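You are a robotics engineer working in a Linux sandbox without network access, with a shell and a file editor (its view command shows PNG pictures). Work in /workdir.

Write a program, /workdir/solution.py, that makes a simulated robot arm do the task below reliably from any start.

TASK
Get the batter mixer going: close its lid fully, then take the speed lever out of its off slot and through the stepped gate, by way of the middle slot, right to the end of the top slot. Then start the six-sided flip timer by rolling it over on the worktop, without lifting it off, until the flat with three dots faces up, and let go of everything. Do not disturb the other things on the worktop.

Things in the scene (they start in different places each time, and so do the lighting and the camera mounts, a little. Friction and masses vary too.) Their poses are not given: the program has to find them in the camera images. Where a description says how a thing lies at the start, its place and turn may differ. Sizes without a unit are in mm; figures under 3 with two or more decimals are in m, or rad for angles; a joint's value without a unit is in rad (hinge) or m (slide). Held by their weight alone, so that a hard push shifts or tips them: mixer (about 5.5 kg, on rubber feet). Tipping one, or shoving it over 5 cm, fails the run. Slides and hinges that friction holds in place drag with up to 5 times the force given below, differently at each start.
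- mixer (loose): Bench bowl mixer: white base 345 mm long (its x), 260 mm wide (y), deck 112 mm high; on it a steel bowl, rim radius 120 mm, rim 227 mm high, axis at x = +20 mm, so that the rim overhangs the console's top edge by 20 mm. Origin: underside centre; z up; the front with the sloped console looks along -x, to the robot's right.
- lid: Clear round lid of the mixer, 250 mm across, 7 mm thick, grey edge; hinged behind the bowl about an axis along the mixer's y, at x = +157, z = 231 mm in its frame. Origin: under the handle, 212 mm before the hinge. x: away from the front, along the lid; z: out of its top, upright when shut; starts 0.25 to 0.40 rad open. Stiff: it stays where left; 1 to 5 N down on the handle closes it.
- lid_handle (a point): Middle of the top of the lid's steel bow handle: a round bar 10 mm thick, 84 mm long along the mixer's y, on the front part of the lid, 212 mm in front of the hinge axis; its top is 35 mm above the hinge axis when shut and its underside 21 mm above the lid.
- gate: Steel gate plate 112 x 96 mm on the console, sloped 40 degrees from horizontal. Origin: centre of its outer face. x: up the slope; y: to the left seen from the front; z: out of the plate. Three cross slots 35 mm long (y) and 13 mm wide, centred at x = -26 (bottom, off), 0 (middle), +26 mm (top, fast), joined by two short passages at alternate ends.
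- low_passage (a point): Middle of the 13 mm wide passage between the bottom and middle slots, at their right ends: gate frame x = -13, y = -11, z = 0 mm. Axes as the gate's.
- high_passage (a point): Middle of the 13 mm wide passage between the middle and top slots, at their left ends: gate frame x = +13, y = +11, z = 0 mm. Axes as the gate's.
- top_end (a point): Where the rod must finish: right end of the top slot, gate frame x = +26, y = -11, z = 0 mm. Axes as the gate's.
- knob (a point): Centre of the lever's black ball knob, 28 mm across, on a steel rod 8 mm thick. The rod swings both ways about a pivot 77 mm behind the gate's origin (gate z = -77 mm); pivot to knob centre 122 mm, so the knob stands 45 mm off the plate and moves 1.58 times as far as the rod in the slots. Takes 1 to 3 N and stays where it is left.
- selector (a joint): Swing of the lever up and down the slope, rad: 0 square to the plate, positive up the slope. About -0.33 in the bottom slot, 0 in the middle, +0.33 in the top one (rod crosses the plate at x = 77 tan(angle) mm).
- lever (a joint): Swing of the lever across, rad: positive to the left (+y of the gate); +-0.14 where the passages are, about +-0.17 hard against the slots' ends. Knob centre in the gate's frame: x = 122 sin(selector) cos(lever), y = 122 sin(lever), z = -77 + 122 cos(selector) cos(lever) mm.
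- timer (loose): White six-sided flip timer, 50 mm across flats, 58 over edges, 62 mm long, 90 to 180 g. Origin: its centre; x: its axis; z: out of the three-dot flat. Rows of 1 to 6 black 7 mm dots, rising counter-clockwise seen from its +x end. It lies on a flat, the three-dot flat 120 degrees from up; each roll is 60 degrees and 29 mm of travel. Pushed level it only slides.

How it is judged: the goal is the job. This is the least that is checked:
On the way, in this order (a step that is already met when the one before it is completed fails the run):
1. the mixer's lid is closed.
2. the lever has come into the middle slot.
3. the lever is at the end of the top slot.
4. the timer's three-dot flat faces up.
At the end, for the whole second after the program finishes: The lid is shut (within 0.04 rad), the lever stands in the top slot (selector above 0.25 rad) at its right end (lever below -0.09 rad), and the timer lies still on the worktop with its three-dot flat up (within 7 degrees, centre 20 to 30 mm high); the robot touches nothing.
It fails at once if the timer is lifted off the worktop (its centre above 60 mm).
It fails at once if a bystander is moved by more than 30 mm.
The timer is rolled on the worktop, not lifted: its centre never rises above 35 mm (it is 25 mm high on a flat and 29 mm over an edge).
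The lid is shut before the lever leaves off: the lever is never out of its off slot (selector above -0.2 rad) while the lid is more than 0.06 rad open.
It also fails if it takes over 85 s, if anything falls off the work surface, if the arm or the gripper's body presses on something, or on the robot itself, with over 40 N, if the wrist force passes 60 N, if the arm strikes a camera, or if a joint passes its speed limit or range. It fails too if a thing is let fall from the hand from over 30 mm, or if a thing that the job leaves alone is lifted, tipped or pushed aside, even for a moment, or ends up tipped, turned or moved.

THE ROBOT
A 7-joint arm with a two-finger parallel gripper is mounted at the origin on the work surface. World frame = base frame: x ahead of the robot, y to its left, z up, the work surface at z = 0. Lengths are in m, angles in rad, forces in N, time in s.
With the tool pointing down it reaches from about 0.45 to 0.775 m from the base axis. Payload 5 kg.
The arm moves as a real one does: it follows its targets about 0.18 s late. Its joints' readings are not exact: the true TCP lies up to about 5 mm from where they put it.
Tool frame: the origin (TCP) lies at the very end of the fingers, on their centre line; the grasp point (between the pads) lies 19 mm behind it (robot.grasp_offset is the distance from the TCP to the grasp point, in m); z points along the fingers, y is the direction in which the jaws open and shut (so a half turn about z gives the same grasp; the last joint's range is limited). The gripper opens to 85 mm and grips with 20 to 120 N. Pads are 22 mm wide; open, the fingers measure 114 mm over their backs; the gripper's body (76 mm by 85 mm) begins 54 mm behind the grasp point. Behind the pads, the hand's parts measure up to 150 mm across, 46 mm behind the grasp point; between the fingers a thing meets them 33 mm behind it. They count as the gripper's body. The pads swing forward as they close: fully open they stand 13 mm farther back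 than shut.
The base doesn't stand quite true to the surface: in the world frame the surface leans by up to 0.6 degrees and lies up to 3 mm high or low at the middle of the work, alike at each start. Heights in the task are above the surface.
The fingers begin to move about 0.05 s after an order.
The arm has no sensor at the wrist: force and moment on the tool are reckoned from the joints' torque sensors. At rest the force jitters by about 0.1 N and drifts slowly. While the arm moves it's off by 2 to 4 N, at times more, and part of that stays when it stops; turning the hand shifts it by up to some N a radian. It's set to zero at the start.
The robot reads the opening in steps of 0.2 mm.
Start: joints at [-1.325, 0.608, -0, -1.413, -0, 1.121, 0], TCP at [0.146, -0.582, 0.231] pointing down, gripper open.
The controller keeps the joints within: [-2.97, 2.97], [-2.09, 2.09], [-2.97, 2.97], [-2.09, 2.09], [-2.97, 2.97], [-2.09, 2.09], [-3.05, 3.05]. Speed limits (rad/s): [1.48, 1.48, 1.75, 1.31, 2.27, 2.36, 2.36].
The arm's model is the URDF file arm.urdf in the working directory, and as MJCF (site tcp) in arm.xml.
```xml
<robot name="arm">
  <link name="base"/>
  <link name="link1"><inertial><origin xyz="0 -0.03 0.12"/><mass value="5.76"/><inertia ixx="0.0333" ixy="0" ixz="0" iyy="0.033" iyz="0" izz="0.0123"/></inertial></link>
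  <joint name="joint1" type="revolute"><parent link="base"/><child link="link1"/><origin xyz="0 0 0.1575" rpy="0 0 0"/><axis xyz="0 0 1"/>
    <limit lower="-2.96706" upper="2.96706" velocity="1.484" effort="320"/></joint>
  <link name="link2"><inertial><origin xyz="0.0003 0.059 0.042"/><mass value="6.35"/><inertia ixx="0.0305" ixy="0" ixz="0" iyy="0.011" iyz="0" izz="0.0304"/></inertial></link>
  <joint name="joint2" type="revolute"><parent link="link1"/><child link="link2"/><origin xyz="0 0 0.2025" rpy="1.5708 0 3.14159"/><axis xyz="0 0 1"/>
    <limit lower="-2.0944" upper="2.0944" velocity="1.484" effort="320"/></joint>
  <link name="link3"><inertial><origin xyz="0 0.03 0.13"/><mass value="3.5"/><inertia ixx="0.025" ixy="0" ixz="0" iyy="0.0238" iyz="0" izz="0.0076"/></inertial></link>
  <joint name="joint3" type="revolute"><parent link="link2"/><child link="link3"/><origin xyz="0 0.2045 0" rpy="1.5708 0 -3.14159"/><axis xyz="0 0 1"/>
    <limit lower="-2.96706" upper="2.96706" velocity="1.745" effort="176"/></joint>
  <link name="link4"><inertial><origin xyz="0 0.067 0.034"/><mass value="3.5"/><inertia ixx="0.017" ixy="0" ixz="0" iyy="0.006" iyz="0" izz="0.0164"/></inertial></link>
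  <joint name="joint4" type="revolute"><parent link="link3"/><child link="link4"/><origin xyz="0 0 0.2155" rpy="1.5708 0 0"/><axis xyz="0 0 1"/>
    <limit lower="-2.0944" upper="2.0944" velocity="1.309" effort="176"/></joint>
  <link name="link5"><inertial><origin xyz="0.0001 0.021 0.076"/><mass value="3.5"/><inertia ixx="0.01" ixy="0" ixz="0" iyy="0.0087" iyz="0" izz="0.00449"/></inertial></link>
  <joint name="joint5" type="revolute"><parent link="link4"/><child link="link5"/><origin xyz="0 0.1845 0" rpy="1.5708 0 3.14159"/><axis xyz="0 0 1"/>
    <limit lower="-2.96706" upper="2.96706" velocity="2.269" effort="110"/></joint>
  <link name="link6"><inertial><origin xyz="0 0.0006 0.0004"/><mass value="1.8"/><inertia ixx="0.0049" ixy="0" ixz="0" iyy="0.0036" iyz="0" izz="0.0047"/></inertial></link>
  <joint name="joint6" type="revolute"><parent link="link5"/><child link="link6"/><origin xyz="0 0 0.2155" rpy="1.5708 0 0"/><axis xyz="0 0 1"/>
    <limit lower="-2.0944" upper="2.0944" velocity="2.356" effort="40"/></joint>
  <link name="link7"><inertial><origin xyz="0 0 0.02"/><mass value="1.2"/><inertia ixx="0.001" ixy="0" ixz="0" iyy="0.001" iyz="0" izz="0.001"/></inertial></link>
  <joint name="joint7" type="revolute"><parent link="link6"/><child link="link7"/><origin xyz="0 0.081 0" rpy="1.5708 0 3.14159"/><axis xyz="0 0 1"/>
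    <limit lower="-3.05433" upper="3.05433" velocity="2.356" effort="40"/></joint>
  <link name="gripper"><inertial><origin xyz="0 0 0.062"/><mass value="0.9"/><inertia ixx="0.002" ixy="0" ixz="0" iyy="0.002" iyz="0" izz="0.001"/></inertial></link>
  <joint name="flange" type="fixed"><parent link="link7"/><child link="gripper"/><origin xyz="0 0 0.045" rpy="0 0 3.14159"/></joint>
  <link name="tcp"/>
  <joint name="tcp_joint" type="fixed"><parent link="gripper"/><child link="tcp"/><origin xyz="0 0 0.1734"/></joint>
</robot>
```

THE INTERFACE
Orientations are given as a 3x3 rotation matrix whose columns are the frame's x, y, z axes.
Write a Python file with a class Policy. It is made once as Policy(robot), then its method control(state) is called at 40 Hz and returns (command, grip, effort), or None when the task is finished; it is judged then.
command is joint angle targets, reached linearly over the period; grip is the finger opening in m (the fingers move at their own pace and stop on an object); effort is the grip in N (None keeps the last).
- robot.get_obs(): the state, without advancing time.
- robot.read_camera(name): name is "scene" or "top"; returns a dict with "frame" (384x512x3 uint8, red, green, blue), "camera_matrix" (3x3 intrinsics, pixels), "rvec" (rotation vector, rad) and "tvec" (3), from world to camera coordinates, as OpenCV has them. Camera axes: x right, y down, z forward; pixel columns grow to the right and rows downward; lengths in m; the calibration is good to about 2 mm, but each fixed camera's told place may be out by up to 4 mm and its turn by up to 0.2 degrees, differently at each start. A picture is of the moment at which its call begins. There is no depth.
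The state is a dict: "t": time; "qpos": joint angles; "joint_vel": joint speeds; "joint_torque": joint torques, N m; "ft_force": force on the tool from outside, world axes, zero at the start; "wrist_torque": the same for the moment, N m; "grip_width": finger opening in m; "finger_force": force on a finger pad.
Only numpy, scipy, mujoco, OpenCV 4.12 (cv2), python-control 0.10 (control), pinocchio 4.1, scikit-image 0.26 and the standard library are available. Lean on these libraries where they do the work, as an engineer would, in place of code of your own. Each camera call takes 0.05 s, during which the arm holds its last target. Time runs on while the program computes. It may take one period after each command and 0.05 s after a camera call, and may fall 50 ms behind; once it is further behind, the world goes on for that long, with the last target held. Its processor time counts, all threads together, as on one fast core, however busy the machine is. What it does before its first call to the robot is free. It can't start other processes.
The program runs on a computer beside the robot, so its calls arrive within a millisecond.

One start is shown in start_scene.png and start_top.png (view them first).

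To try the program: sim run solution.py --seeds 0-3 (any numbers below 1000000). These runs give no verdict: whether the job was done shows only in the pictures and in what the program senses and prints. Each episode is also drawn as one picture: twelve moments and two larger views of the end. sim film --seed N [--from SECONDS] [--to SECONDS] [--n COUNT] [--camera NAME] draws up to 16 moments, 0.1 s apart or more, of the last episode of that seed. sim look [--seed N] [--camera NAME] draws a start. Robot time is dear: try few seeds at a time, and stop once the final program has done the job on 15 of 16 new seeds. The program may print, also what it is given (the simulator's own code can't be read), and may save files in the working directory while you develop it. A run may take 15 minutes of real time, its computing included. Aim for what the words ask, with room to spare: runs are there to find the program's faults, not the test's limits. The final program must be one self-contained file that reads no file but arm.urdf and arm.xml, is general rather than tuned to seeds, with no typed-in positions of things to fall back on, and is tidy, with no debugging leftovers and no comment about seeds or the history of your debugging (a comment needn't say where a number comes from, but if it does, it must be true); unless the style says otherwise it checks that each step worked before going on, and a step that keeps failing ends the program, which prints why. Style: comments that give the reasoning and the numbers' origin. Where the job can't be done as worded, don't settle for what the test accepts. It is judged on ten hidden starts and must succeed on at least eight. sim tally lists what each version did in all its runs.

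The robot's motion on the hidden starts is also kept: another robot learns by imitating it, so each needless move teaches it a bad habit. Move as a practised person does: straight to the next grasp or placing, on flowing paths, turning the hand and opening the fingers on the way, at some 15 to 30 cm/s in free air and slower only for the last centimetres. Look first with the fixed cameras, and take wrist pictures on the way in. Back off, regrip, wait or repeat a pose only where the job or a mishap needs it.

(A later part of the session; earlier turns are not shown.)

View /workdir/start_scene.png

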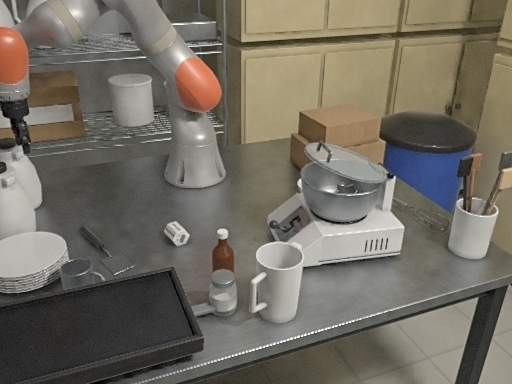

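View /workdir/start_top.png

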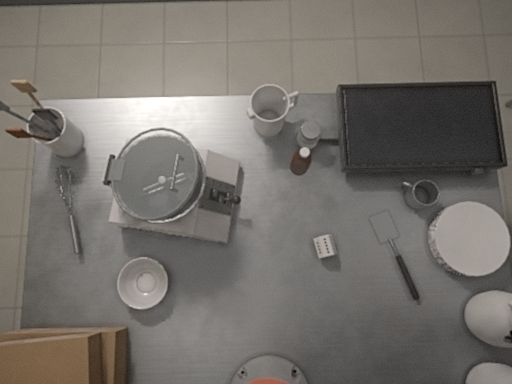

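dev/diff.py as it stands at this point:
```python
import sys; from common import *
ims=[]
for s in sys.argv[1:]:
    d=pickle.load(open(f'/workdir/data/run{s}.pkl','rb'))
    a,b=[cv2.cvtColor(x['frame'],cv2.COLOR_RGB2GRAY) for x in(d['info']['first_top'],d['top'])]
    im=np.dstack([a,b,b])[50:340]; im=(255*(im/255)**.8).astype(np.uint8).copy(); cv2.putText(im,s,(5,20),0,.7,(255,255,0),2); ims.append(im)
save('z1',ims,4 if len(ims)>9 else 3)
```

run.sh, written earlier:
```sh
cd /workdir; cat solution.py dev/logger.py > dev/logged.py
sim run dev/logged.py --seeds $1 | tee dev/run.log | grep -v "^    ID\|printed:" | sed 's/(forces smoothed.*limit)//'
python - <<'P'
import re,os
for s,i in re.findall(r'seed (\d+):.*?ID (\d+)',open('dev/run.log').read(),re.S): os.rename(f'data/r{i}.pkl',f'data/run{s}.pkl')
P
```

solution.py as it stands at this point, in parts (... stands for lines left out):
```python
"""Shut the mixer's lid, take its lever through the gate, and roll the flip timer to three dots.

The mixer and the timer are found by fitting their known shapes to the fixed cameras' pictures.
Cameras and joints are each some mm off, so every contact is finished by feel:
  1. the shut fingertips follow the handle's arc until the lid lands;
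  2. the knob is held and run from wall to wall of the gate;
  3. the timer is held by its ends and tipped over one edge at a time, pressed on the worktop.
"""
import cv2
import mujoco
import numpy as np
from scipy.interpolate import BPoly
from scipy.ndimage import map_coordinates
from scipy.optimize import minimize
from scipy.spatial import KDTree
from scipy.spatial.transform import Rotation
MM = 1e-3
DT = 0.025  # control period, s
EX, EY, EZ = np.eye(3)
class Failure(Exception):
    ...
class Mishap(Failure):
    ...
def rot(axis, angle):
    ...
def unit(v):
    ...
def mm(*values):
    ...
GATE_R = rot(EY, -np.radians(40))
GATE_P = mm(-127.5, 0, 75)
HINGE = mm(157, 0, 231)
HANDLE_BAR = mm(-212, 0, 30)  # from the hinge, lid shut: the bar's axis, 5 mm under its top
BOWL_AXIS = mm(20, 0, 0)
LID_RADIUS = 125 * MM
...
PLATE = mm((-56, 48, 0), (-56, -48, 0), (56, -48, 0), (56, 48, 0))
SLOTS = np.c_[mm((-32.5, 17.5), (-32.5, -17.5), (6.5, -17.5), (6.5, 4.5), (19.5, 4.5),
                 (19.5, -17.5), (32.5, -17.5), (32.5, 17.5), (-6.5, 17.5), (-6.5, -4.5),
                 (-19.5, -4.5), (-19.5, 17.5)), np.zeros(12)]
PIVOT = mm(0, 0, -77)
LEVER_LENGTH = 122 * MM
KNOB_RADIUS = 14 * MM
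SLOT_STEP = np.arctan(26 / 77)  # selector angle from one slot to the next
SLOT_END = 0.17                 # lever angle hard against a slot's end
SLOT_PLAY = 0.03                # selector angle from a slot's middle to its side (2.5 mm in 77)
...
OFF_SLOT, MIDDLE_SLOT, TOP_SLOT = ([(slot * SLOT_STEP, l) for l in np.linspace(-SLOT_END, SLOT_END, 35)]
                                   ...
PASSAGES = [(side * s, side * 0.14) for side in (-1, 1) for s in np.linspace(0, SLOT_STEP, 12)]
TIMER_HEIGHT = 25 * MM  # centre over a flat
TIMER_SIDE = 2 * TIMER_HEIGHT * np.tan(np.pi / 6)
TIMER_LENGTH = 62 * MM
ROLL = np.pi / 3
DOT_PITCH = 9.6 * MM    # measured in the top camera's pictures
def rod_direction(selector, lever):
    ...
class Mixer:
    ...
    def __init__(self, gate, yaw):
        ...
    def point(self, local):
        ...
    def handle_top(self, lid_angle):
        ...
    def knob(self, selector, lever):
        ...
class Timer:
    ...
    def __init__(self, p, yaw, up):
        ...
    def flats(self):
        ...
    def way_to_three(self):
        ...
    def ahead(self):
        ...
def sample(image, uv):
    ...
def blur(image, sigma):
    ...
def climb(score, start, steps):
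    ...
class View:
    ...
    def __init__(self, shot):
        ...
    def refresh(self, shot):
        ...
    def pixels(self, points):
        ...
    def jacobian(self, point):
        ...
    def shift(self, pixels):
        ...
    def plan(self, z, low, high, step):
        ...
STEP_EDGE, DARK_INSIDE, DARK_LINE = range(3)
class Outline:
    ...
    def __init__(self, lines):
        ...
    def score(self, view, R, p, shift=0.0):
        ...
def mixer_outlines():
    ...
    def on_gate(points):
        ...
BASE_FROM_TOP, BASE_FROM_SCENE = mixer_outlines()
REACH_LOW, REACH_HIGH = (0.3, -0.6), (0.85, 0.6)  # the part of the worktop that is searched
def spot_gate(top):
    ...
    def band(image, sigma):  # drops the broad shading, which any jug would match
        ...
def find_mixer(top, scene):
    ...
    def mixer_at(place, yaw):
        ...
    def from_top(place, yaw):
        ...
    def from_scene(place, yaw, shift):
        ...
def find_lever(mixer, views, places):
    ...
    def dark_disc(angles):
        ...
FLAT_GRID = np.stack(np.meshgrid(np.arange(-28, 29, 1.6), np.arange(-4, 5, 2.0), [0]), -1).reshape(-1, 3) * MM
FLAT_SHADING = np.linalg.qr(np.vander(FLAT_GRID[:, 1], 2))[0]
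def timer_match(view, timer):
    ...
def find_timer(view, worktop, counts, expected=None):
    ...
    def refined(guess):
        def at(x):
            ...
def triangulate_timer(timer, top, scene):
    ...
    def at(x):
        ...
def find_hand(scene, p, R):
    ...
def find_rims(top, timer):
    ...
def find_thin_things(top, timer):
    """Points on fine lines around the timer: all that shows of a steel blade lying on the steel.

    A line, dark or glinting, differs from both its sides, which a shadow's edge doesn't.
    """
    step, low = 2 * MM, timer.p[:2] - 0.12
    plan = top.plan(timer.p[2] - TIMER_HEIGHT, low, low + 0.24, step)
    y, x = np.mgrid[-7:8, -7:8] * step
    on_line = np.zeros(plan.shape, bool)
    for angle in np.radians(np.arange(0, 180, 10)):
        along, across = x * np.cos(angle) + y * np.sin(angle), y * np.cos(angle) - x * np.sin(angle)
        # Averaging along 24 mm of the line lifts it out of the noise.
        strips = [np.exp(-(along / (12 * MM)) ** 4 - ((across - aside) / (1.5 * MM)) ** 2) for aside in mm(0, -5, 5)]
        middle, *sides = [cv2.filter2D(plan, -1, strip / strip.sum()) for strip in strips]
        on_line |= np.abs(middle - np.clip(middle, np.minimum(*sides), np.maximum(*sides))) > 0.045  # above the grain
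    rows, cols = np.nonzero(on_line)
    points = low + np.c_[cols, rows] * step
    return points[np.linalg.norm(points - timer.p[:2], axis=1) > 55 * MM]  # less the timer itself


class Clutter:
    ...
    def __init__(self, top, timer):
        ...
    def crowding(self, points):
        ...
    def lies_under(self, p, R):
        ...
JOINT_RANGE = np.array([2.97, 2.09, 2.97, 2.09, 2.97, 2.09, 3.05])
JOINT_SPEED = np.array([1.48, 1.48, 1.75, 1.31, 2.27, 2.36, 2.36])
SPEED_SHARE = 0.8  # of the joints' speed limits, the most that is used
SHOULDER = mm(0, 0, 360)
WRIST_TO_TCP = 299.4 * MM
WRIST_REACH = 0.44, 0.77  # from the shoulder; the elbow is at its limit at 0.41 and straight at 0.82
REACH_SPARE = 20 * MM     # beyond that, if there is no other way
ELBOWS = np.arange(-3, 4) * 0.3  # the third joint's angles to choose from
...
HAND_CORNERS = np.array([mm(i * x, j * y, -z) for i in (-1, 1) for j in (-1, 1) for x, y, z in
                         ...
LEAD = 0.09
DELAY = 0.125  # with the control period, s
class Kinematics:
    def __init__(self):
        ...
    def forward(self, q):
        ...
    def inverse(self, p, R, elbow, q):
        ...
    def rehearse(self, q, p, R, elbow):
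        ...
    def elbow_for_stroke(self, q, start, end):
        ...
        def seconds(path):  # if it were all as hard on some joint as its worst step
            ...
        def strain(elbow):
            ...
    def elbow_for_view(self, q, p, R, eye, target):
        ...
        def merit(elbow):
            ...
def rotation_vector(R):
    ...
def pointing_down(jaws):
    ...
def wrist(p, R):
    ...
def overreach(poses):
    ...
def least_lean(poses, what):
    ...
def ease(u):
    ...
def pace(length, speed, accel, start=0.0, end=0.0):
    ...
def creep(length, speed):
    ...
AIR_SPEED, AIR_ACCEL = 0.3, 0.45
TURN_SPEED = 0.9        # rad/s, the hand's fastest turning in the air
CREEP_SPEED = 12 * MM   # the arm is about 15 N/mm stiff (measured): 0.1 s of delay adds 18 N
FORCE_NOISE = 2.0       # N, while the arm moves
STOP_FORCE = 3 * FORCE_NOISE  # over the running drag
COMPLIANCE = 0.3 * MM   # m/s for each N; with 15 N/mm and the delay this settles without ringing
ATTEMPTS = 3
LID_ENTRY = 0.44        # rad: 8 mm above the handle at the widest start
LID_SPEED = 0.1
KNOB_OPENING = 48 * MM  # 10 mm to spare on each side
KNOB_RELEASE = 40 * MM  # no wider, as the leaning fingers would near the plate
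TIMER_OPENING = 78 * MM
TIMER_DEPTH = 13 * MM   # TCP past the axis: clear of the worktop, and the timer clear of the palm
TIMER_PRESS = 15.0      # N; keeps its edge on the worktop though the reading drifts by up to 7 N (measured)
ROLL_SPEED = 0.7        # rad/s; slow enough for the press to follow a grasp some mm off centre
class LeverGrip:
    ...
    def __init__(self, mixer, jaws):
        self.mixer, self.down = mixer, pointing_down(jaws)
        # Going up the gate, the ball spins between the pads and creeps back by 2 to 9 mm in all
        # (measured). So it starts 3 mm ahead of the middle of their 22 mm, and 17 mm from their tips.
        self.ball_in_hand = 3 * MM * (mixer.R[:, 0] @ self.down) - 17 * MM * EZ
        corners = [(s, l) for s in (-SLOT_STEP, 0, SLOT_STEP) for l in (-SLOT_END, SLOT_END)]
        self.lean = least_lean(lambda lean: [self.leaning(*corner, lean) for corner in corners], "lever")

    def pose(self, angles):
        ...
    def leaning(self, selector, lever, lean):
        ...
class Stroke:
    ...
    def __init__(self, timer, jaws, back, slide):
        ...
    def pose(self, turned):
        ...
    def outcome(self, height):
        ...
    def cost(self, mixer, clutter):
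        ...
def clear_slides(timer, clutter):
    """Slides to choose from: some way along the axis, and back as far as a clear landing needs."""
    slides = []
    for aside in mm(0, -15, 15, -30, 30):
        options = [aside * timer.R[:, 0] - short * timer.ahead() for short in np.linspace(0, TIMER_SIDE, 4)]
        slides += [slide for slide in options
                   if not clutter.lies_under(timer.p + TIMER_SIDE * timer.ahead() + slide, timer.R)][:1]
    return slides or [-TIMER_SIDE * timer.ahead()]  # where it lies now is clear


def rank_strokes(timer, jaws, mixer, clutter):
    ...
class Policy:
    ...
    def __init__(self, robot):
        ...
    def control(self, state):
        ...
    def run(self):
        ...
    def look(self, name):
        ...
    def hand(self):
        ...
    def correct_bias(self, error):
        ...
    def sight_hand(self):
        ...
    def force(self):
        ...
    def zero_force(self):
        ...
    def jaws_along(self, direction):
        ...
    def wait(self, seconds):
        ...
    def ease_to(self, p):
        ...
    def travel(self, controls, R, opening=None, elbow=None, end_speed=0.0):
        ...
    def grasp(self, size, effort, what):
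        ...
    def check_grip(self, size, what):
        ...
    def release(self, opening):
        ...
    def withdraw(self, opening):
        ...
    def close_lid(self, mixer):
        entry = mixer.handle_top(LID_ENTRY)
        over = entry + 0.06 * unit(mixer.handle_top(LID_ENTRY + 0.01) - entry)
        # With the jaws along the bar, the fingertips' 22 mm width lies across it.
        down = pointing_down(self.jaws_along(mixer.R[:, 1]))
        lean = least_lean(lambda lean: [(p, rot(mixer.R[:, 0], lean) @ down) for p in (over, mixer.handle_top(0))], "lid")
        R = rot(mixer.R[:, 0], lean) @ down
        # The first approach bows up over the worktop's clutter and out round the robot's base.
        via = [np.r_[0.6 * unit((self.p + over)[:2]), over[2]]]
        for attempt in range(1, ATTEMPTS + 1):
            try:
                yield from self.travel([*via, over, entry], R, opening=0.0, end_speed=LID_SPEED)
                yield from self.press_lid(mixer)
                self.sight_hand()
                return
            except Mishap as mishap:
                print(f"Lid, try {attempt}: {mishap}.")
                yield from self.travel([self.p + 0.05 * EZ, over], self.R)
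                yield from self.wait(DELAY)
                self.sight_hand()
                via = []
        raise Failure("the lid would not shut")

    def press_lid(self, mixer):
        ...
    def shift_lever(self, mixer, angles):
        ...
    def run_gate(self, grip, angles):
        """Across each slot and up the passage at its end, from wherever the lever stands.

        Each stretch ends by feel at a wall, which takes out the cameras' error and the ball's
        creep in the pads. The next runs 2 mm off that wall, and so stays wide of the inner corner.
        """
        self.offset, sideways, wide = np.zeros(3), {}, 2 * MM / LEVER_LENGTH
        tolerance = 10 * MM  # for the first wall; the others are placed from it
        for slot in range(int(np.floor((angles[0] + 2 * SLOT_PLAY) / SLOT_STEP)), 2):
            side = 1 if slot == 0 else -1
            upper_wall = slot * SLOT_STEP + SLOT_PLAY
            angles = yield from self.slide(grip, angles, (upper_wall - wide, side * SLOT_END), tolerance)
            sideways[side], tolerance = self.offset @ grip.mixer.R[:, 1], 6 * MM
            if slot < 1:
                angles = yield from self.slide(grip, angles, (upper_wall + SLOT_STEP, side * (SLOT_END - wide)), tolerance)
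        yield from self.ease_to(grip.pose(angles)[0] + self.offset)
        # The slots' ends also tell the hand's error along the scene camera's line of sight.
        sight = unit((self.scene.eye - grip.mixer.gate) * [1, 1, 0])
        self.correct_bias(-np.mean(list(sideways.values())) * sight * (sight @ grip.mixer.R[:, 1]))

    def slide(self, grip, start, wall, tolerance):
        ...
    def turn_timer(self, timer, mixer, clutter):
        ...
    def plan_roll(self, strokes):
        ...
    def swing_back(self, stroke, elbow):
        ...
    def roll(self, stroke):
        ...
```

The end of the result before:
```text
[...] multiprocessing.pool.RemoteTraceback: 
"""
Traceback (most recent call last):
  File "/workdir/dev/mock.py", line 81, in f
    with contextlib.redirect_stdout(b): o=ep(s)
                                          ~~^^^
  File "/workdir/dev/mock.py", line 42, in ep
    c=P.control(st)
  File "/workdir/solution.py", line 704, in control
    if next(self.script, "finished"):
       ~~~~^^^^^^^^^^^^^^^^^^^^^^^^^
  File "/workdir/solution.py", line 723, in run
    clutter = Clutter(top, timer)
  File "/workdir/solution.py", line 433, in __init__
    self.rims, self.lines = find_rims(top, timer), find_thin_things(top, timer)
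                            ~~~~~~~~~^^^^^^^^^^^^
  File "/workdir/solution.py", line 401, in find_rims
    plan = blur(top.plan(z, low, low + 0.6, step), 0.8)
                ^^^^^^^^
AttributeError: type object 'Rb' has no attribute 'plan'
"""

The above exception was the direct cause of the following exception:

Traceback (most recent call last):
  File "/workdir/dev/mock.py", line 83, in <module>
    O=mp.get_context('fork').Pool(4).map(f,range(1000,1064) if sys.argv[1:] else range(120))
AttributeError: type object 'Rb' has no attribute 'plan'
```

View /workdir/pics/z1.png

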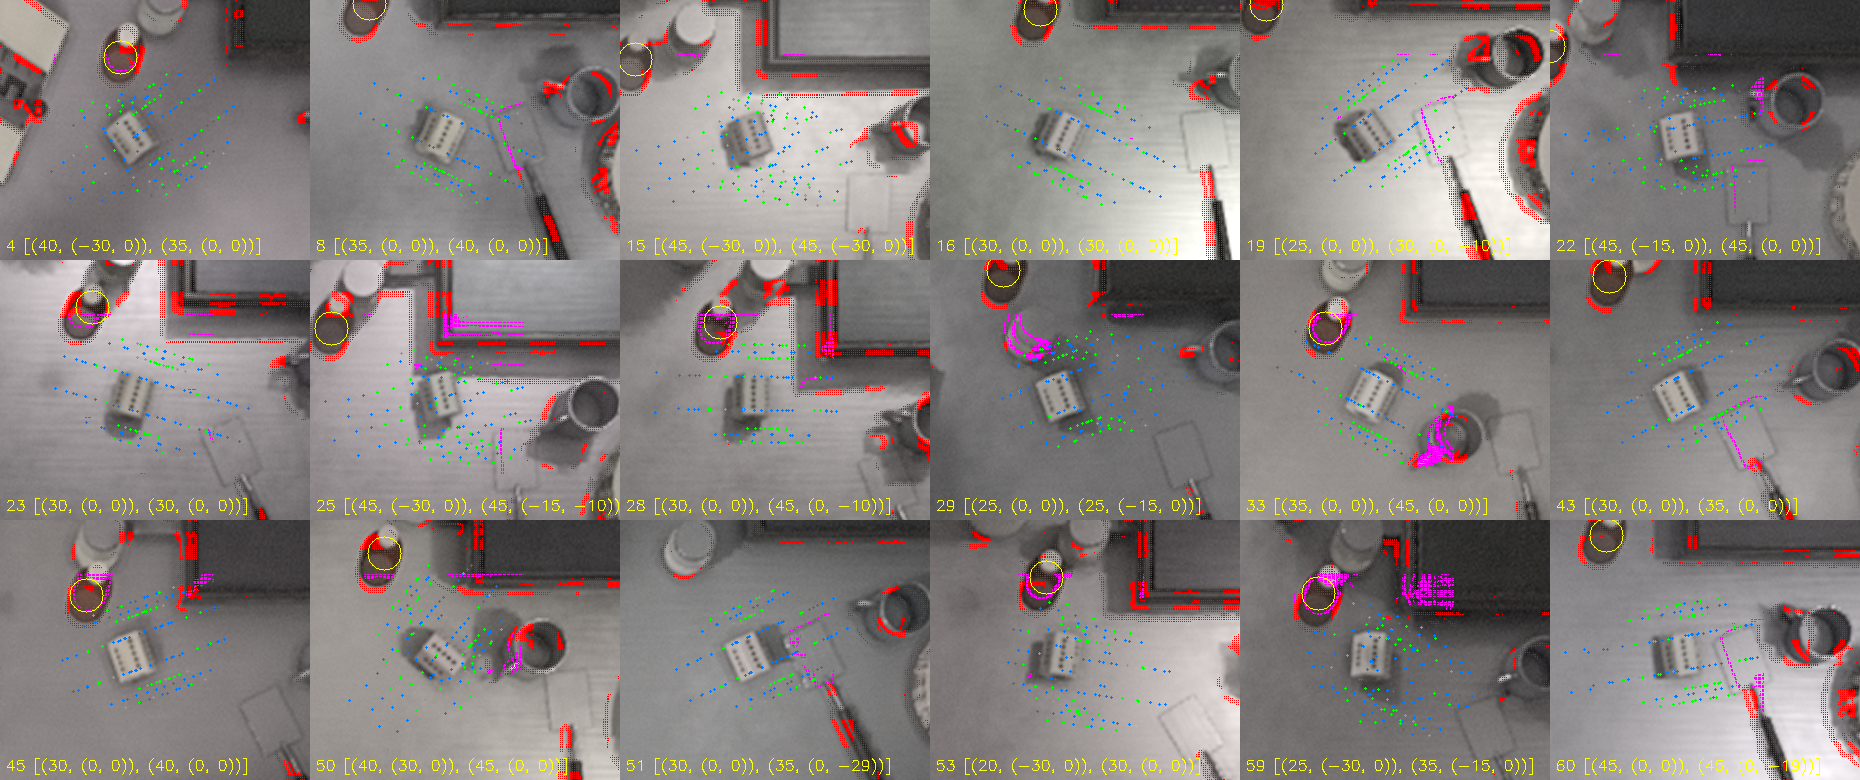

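```bash
cd /workdir && sed -i 's/np.linspace(0, TIMER_SIDE, 4)/np.linspace(0, TIMER_SIDE, 5)/; s/step, low = 2 \* MM, timer.p\[:2\] - 0.12/step, low = 2 * MM, timer.p[:2] - 0.13/; s/low, low + 0.24, step/low, low + 0.26, step/' solution.py && grep -n "clutter" dev/mock.py; cd dev; OMP_NUM_THREADS=1 python lay.py | tr ';' '\n' | grep -E "\(-?[0-9]+, -[0-9]+\)"
```

```text
30:    S.find_mixer=lambda *a:m; S.find_lever=lambda *a:lv; S.find_timer=lambda *a,**k:k.get('expected',t); S.find_clutter=lambda *a:cl
 19 [(25, (0, 0)), (30, (0, -7))]
 25 [(45, (-30, 0)), (45, (-15, -14))]
 28 [(30, (0, 0)), (45, (0, -7))]
 51 [(30, (0, 0)), (35, (0, -22))]
 60 [(45, (0, 0)), (45, (0, -22))]
```

```bash
cd /workdir && sed -i 's/S.find_clutter=lambda \*a:cl/S.Clutter=lambda *a:cl/' dev/mock.py && (cd dev; OMP_NUM_THREADS=1 python mock.py real | tail -12); bash dev/run.sh 25,51,60 && python dev/summ.py 25 51 60; python dev/diff.py 25 51 60 50 33; sim tally | tail -2
```

View /workdir/pics/z1.png

```text
    1011 0.01 ['turn_timer', 'travel'] [0.49 0.2 ] [  0.51  -0.16 337.33  73.14]
    1002 0.01 ['turn_timer', 'travel'] [0.49 0.07] [  0.47  -0.2  357.89  66.66]
bot [-0.    0.02  0.08  0.12  0.17]
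    1033 -0.002 ['turn_timer', 'swing_back'] [0.5  0.13] [  0.55  -0.19 333.36  68.27]
    1045 0.006 ['turn_timer', 'travel'] [0.63 0.11] [ 0.59 -0.17 19.22 83.44]
    1028 0.008 ['turn_timer', 'travel'] [0.54 0.2 ] [  0.61  -0.13 359.22  76.1 ]
    1053 0.011 ['turn_timer', 'travel'] [0.59 0.17] [  0.59  -0.13 351.92  92.19]
    1059 0.019 ['grasp', 'wait'] [0.52 0.15] [  0.59  -0.2  356.34  72.49]
    1037 0.022 ['run_gate', 'slide'] [0.62 0.19] [ 0.47 -0.18 41.79 89.27]
    1055 0.022 ['turn_timer', 'roll'] [0.54 0.2 ] [  0.6   -0.2  341.41  72.58]
    1056 0.03 ['run_gate', 'slide'] [0.62 0.09] [  0.54  -0.16 326.97  89.81]
    1004 0.033 ['turn_timer', 'roll'] [0.61 0.09] [ 0.55 -0.1  35.36 68.35]
seed 25: ran (29.02 s, 0.33 s of it while the program computed)
  peaks : {'wrist_N': 20.04, 'joint_speed': 0.72}
    Done: lid shut, lever at the end of the top slot, three dots up.
seed 51: ran (28.98 s, 0.36 s of it while the program computed)
  peaks : {'wrist_N': 24.56, 'joint_speed': 0.67}
    Done: lid shut, lever at the end of the top slot, three dots up.
seed 60: ran (28.32 s, 0.34 s of it while the program computed)
  peaks : {'wrist_N': 24.29, 'joint_speed': 0.63}
    Done: lid shut, lever at the end of the top slot, three dots up.
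seed 25 drawn, picture: /workdir/pics/film_97_25.png
seed 51 drawn, picture: /workdir/pics/film_97_51.png
seed 60 drawn, picture: /workdir/pics/film_97_60.png
3 run
  25 bias [1.7 2.0 1.3] off [ 7.6 -0.2 -0.0] wmin 26.3 Fmax 18 | dz -2.1 press 8..21 drift -0 | dz -2.3 press 10..20 drift -1 | up 3 match 0.95 dyaw -1 slow 0 tilt [(45, -30, 0), (45, -15, -7)] lever 0.35 -0.18 moved 0.2
  51 bias [ 1.8  2.4 -1.8] off [ 6.1 -0.0  0.1] wmin 26.3 Fmax 17 | dz 0.2 press 9..25 drift 0 | dz -0.9 press 9..20 drift 2 | up 3 match 0.97 dyaw -1 slow 0 tilt [(30, 0, 0), (35, 15, -22)] lever 0.34 -0.19 moved 0.2
  60 bias [-3.9  2.1 -0.4] off [ 4.2  5.5 -1.1] wmin 26.3 Fmax 14 | dz -1.2 press 12..24 drift -2 | dz -1.9 press 10..23 drift -3 | up 3 match 0.96 dyaw -1 slow 0 tilt [(45, 0, 0), (45, 0, -22)] lever 0.34 -0.18 moved 0.1
version 12, dev/logged.py: 3 runs, on seeds 25,51,60; peak wrist force 25 N, highest fall 0 mm, largest shift of a thing to be left alone 0 mm
The program as it stands hasn't run.
```

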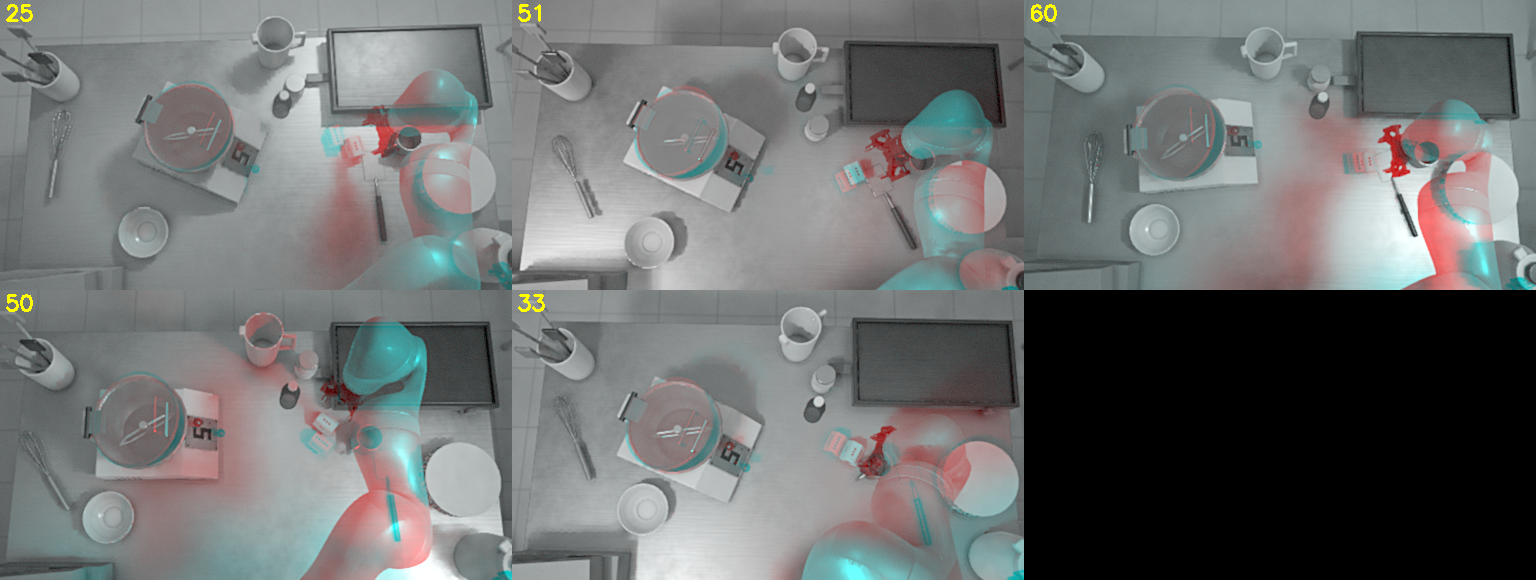

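```bash
cd /workdir && python - <<'E'
s=open('solution.py').read()
def rep(a,b):
    global s
    assert s.count(a)==1,(a,s.count(a))
    s=s.replace(a,b)
rep("creeps back by 2 to 9 mm in all","creeps back by up to 9 mm in all")
rep('''  3. the timer is held by its ends and tipped over one edge at a time, pressed on the worktop.
''','''  3. the timer is held by its ends and tipped over one edge at a time, pressed on the worktop.
     Where other things crowd it, that edge also slides on the worktop, away from them.
''')
rep('''        on_line |= np.abs(middle - np.clip(middle, np.minimum(*sides), np.maximum(*sides))) > 0.045  # above the grain
''','''        contrast = np.maximum(np.minimum(*sides) - middle, middle - np.maximum(*sides))
        on_line |= contrast > 0.045  # above nearly all of the worktop's grain
''')
open('solution.py','w').write(s)
import ast,re
t=ast.parse(s)
names=[n.name for n in ast.walk(t) if isinstance(n,(ast.FunctionDef,ast.ClassDef))]+[x.id for n in t.body if isinstance(n,ast.Assign) for tg in n.targets for x in ast.walk(tg) if isinstance(x,ast.Name)]
print('unused:',[n for n in set(names) if len(re.findall(r'\b'+n+r'\b',s))<2])
print('longest',max(map(len,s.split('\n'))),[i+1 for i,l in enumerate(s.split('\n')) if len(l)>120])
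print([l for l in s.split('\n') if re.search('seed|debug|TODO|open\(|pickle',l,re.I)])
E
sed -n 396,450p solution.py; sed -n 618,692p solution.py
```

```text
unused: ['Policy']
longest 123 [831, 910]
[]
    return offset * aside if contrast > 0.5 else np.zeros(3)


def find_rims(top, timer):
    """Points on strong edges around the timer: whatever the hand had better keep away from."""
    step, low, z = 3 * MM, timer.p[:2] - 0.3, timer.p[2]
    plan = blur(top.plan(z, low, low + 0.6, step), 0.8)
    rows, cols = np.nonzero(np.hypot(*np.gradient(plan)) > 0.09)  # above the steel's grain and soft shadows
    points = low + np.c_[cols, rows] * step
    points = points[np.linalg.norm(points - timer.p[:2], axis=1) > 70 * MM]  # less the timer and its shadow
    # One picture gives no heights: take them for rims as high as the hand's knuckles will be.
    return KDTree(top.eye[:2] + (points - top.eye[:2]) * (top.eye[2] - 75 * MM) / (top.eye[2] - z))


def find_thin_things(top, timer):
    """Points on fine lines around the timer: all that shows of a steel blade lying on the steel.

    A line, dark or glinting, differs from both its sides, which a shadow's edge doesn't.
    """
    step, low = 2 * MM, timer.p[:2] - 0.13
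    plan = top.plan(timer.p[2] - TIMER_HEIGHT, low, low + 0.26, step)
    y, x = np.mgrid[-7:8, -7:8] * step
    on_line = np.zeros(plan.shape, bool)
    for angle in np.radians(np.arange(0, 180, 10)):
        along, across = x * np.cos(angle) + y * np.sin(angle), y * np.cos(angle) - x * np.sin(angle)
        # Averaging along 24 mm of the line lifts it out of the noise.
        strips = [np.exp(-(along / (12 * MM)) ** 4 - ((across - aside) / (1.5 * MM)) ** 2) for aside in mm(0, -5, 5)]
        middle, *sides = [cv2.filter2D(plan, -1, strip / strip.sum()) for strip in strips]
        contrast = np.maximum(np.minimum(*sides) - middle, middle - np.maximum(*sides))
        on_line |= contrast > 0.045  # above nearly all of the worktop's grain
    rows, cols = np.nonzero(on_line)
    points = low + np.c_[cols, rows] * step
    return points[np.linalg.norm(points - timer.p[:2], axis=1) > 55 * MM]  # less the timer itself


class Clutter:
    """The other things near the timer, as far as the top camera shows them."""

    def __init__(self, top, timer):
        self.rims, self.lines = find_rims(top, timer), find_thin_things(top, timer)

    def crowding(self, points):
        """Grows as these points of the hand come within 25 mm of something."""
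        gaps = self.rims.query(points[:, :2], distance_upper_bound=25 * MM)[0]
        low = np.interp(points[:, 2], [0.10, 0.16], [1, 0])  # only a bottle's neck is above 0.1 m
        return low @ np.maximum(1 - gaps / (25 * MM), 0) ** 2

    def lies_under(self, p, R):
        """Whether the timer's flat would land here on a thin thing, or within 6 mm of one."""
        inside = np.abs((self.lines - p[:2]) @ R[:2, :2]) < np.array([TIMER_LENGTH, TIMER_SIDE]) / 2 + 6 * MM
        return inside.all(axis=1).sum() > 4  # a few stray points are the worktop's grain


# ------------------------------------------------------------------- the arm

        tilted = np.clip(0.5 + lever / 0.28, 0, 1) if abs(selector) < SLOT_STEP / 2 else selector > 0
        tilt = np.radians(10 + 24 * tilted)
        # The ball spins freely about the jaws' axis only, so the hand swings across with the rod.
        across = self.mixer.gate_R @ rot(EY, selector) @ -EX
        swing = np.clip(lever, -SLOT_END, SLOT_END) + lean
        R = rot(across, swing) @ rot(self.mixer.R[:, 1], -tilt) @ self.down
        return self.mixer.knob(selector, lever) - R @ self.ball_in_hand, R


class Stroke:
    """One roll of the timer, held by its two ends, over its leading bottom edge.

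    The hand starts tilted `back` from upright, against the way of the roll. To get clear of
    something it can let that edge slide on the worktop meanwhile, by the vector `slide`.
    """

    def __init__(self, timer, jaws, back, slide):
        self.timer, self.way, self.back, self.slide = timer, timer.way_to_three(), back, slide
        self.axis, self.ahead = timer.R[:, 0], timer.ahead()
        self.edge = timer.p + TIMER_SIDE / 2 * self.ahead - TIMER_HEIGHT * EZ
        self.R = rot(self.axis, -self.way * back) @ pointing_down(jaws)
        self.p = timer.p + TIMER_DEPTH * self.R[:, 2]

    def pose(self, turned):
        turn = rot(self.axis, self.way * turned)
        return self.edge + turn @ (self.p - self.edge) + self.slide * turned / ROLL, turn @ self.R

    def outcome(self, height):
        """The timer afterwards, given the height by which the hand had to leave its planned path.

        That height shows that the timer lies off its supposed place; the smallest offset
        that accounts for it is 30 degrees from level.
        """
        p = self.timer.p + TIMER_SIDE * self.ahead + self.slide + height * (0.5 * EZ + 0.87 * self.ahead)
        return Timer(p, self.timer.yaw, (self.timer.up - self.way - 1) % 6 + 1)

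    def cost(self, mixer, clutter):
        """By how much the arm is cramped by its reach or the mixer, and how crowded the hand is."""
        poses = [self.pose(turned) for turned in np.linspace(0, ROLL, 7)]
        bowl = min(np.linalg.norm((wrist(*pose) - mixer.point(BOWL_AXIS))[:2]) for pose in poses)
        cramped = max(overreach(poses), LID_RADIUS + 0.11 - bowl)  # the wrist is up to 0.09 in radius
        crowding = clutter.crowding(np.vstack([p + HAND_CORNERS @ R.T for p, R in poses]))
        # Some of the edges are only shadows, so a slide, or an uneven stroke, has to earn its place.
        return cramped, crowding + 12 * (self.back - ROLL / 2) ** 2 + np.linalg.norm(self.slide) / (6 * MM)


def clear_slides(timer, clutter):
    """Slides to choose from: some way along the axis, and back as far as a clear landing needs."""
    slides = []
    for aside in mm(0, -15, 15, -30, 30):
        options = [aside * timer.R[:, 0] - short * timer.ahead() for short in np.linspace(0, TIMER_SIDE, 5)]
        slides += [slide for slide in options
                   if not clutter.lies_under(timer.p + TIMER_SIDE * timer.ahead() + slide, timer.R)][:1]
    return slides or [-TIMER_SIDE * timer.ahead()]  # where it lies now is clear


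def rank_strokes(timer, jaws, mixer, clutter):
    """The possible strokes, best first: a pure roll, from 30 degrees back, if there is room."""
    ranked, slides = [], clear_slides(timer, clutter)
    for back in np.radians(np.arange(0, 46, 5)):
        strokes = [Stroke(timer, jaws, back, slide) for slide in slides]
        ranked.append(min(((stroke.cost(mixer, clutter), stroke) for stroke in strokes), key=lambda r: r[0]))
    strokes = [stroke for cost, stroke in sorted(ranked, key=lambda r: r[0]) if cost[0] <= REACH_SPARE]
    if not strokes:
        raise Failure("there is no room to roll the timer")
    return strokes


class Policy:
    """The job is written as a generator: each step sets the hand's target and yields a period."""

    def __init__(self, robot):
        self.kinematics = Kinematics()
        self.robot = robot
        self.state = robot.get_obs()
<stdin>:21: SyntaxWarning: invalid escape sequence '\('
```

```bash
cd /workdir && python - <<'E'
s=open('solution.py').read()
def rep(a,b):
    global s
    assert s.count(a)==1,(a,s.count(a))
    s=s.replace(a,b)
rep('''        lean = least_lean(lambda lean: [(p, rot(mixer.R[:, 0], lean) @ down) for p in (over, mixer.handle_top(0))], "lid")
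''','''        ends = over, mixer.handle_top(0)
        lean = least_lean(lambda lean: [(p, rot(mixer.R[:, 0], lean) @ down) for p in ends], "lid")
''')
rep('''                angles = yield from self.slide(grip, angles, (upper_wall + SLOT_STEP, side * (SLOT_END - wide)), tolerance)
''','''                next_wall = upper_wall + SLOT_STEP, side * (SLOT_END - wide)
                angles = yield from self.slide(grip, angles, next_wall, tolerance)
''')
open('solution.py','w').write(s)
E
md5sum solution.py; sim run solution.py --seeds 100-103 | tee dev/final1.log; sim tally | tail -2
```

```text
9293818a1beb56c8b8afbf7e98e493fc  solution.py
seed 100: ran (29.23 s, 0.53 s of it while the program computed)
  peaks (forces smoothed over 0.04 s; joint_speed as a share of its limit): {'wrist_N': 26.54, 'joint_speed': 0.73}
  printed:
    Done: lid shut, lever at the end of the top slot, three dots up.
seed 101: ran (28.97 s, 0.39 s of it while the program computed)
  peaks (forces smoothed over 0.04 s; joint_speed as a share of its limit): {'wrist_N': 21.81, 'joint_speed': 0.77}
  printed:
    Done: lid shut, lever at the end of the top slot, three dots up.
seed 102: ran (28.45 s, 0.33 s of it while the program computed)
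  peaks (forces smoothed over 0.04 s; joint_speed as a share of its limit): {'wrist_N': 20.86, 'joint_speed': 0.66}
  printed:
    Done: lid shut, lever at the end of the top slot, three dots up.
seed 103: ran (27.33 s, 0.38 s of it while the program computed)
  peaks (forces smoothed over 0.04 s; joint_speed as a share of its limit): {'wrist_N': 23.67, 'joint_speed': 0.64}
  printed:
    Done: lid shut, lever at the end of the top slot, three dots up.
seed 100 drawn, picture: /workdir/pics/film_101_100.png
seed 101 drawn, picture: /workdir/pics/film_101_101.png
seed 102 drawn, picture: /workdir/pics/film_101_102.png
seed 103 drawn, picture: /workdir/pics/film_101_103.png
4 run
version 12, dev/logged.py: 3 runs, on seeds 25,51,60; peak wrist force 25 N, highest fall 0 mm, largest shift of a thing to be left alone 0 mm
version 13, solution.py as it stands: 4 runs, on seeds 100-103; peak wrist force 26 N, highest fall 0 mm, largest shift of a thing to be left alone 0 mm
```

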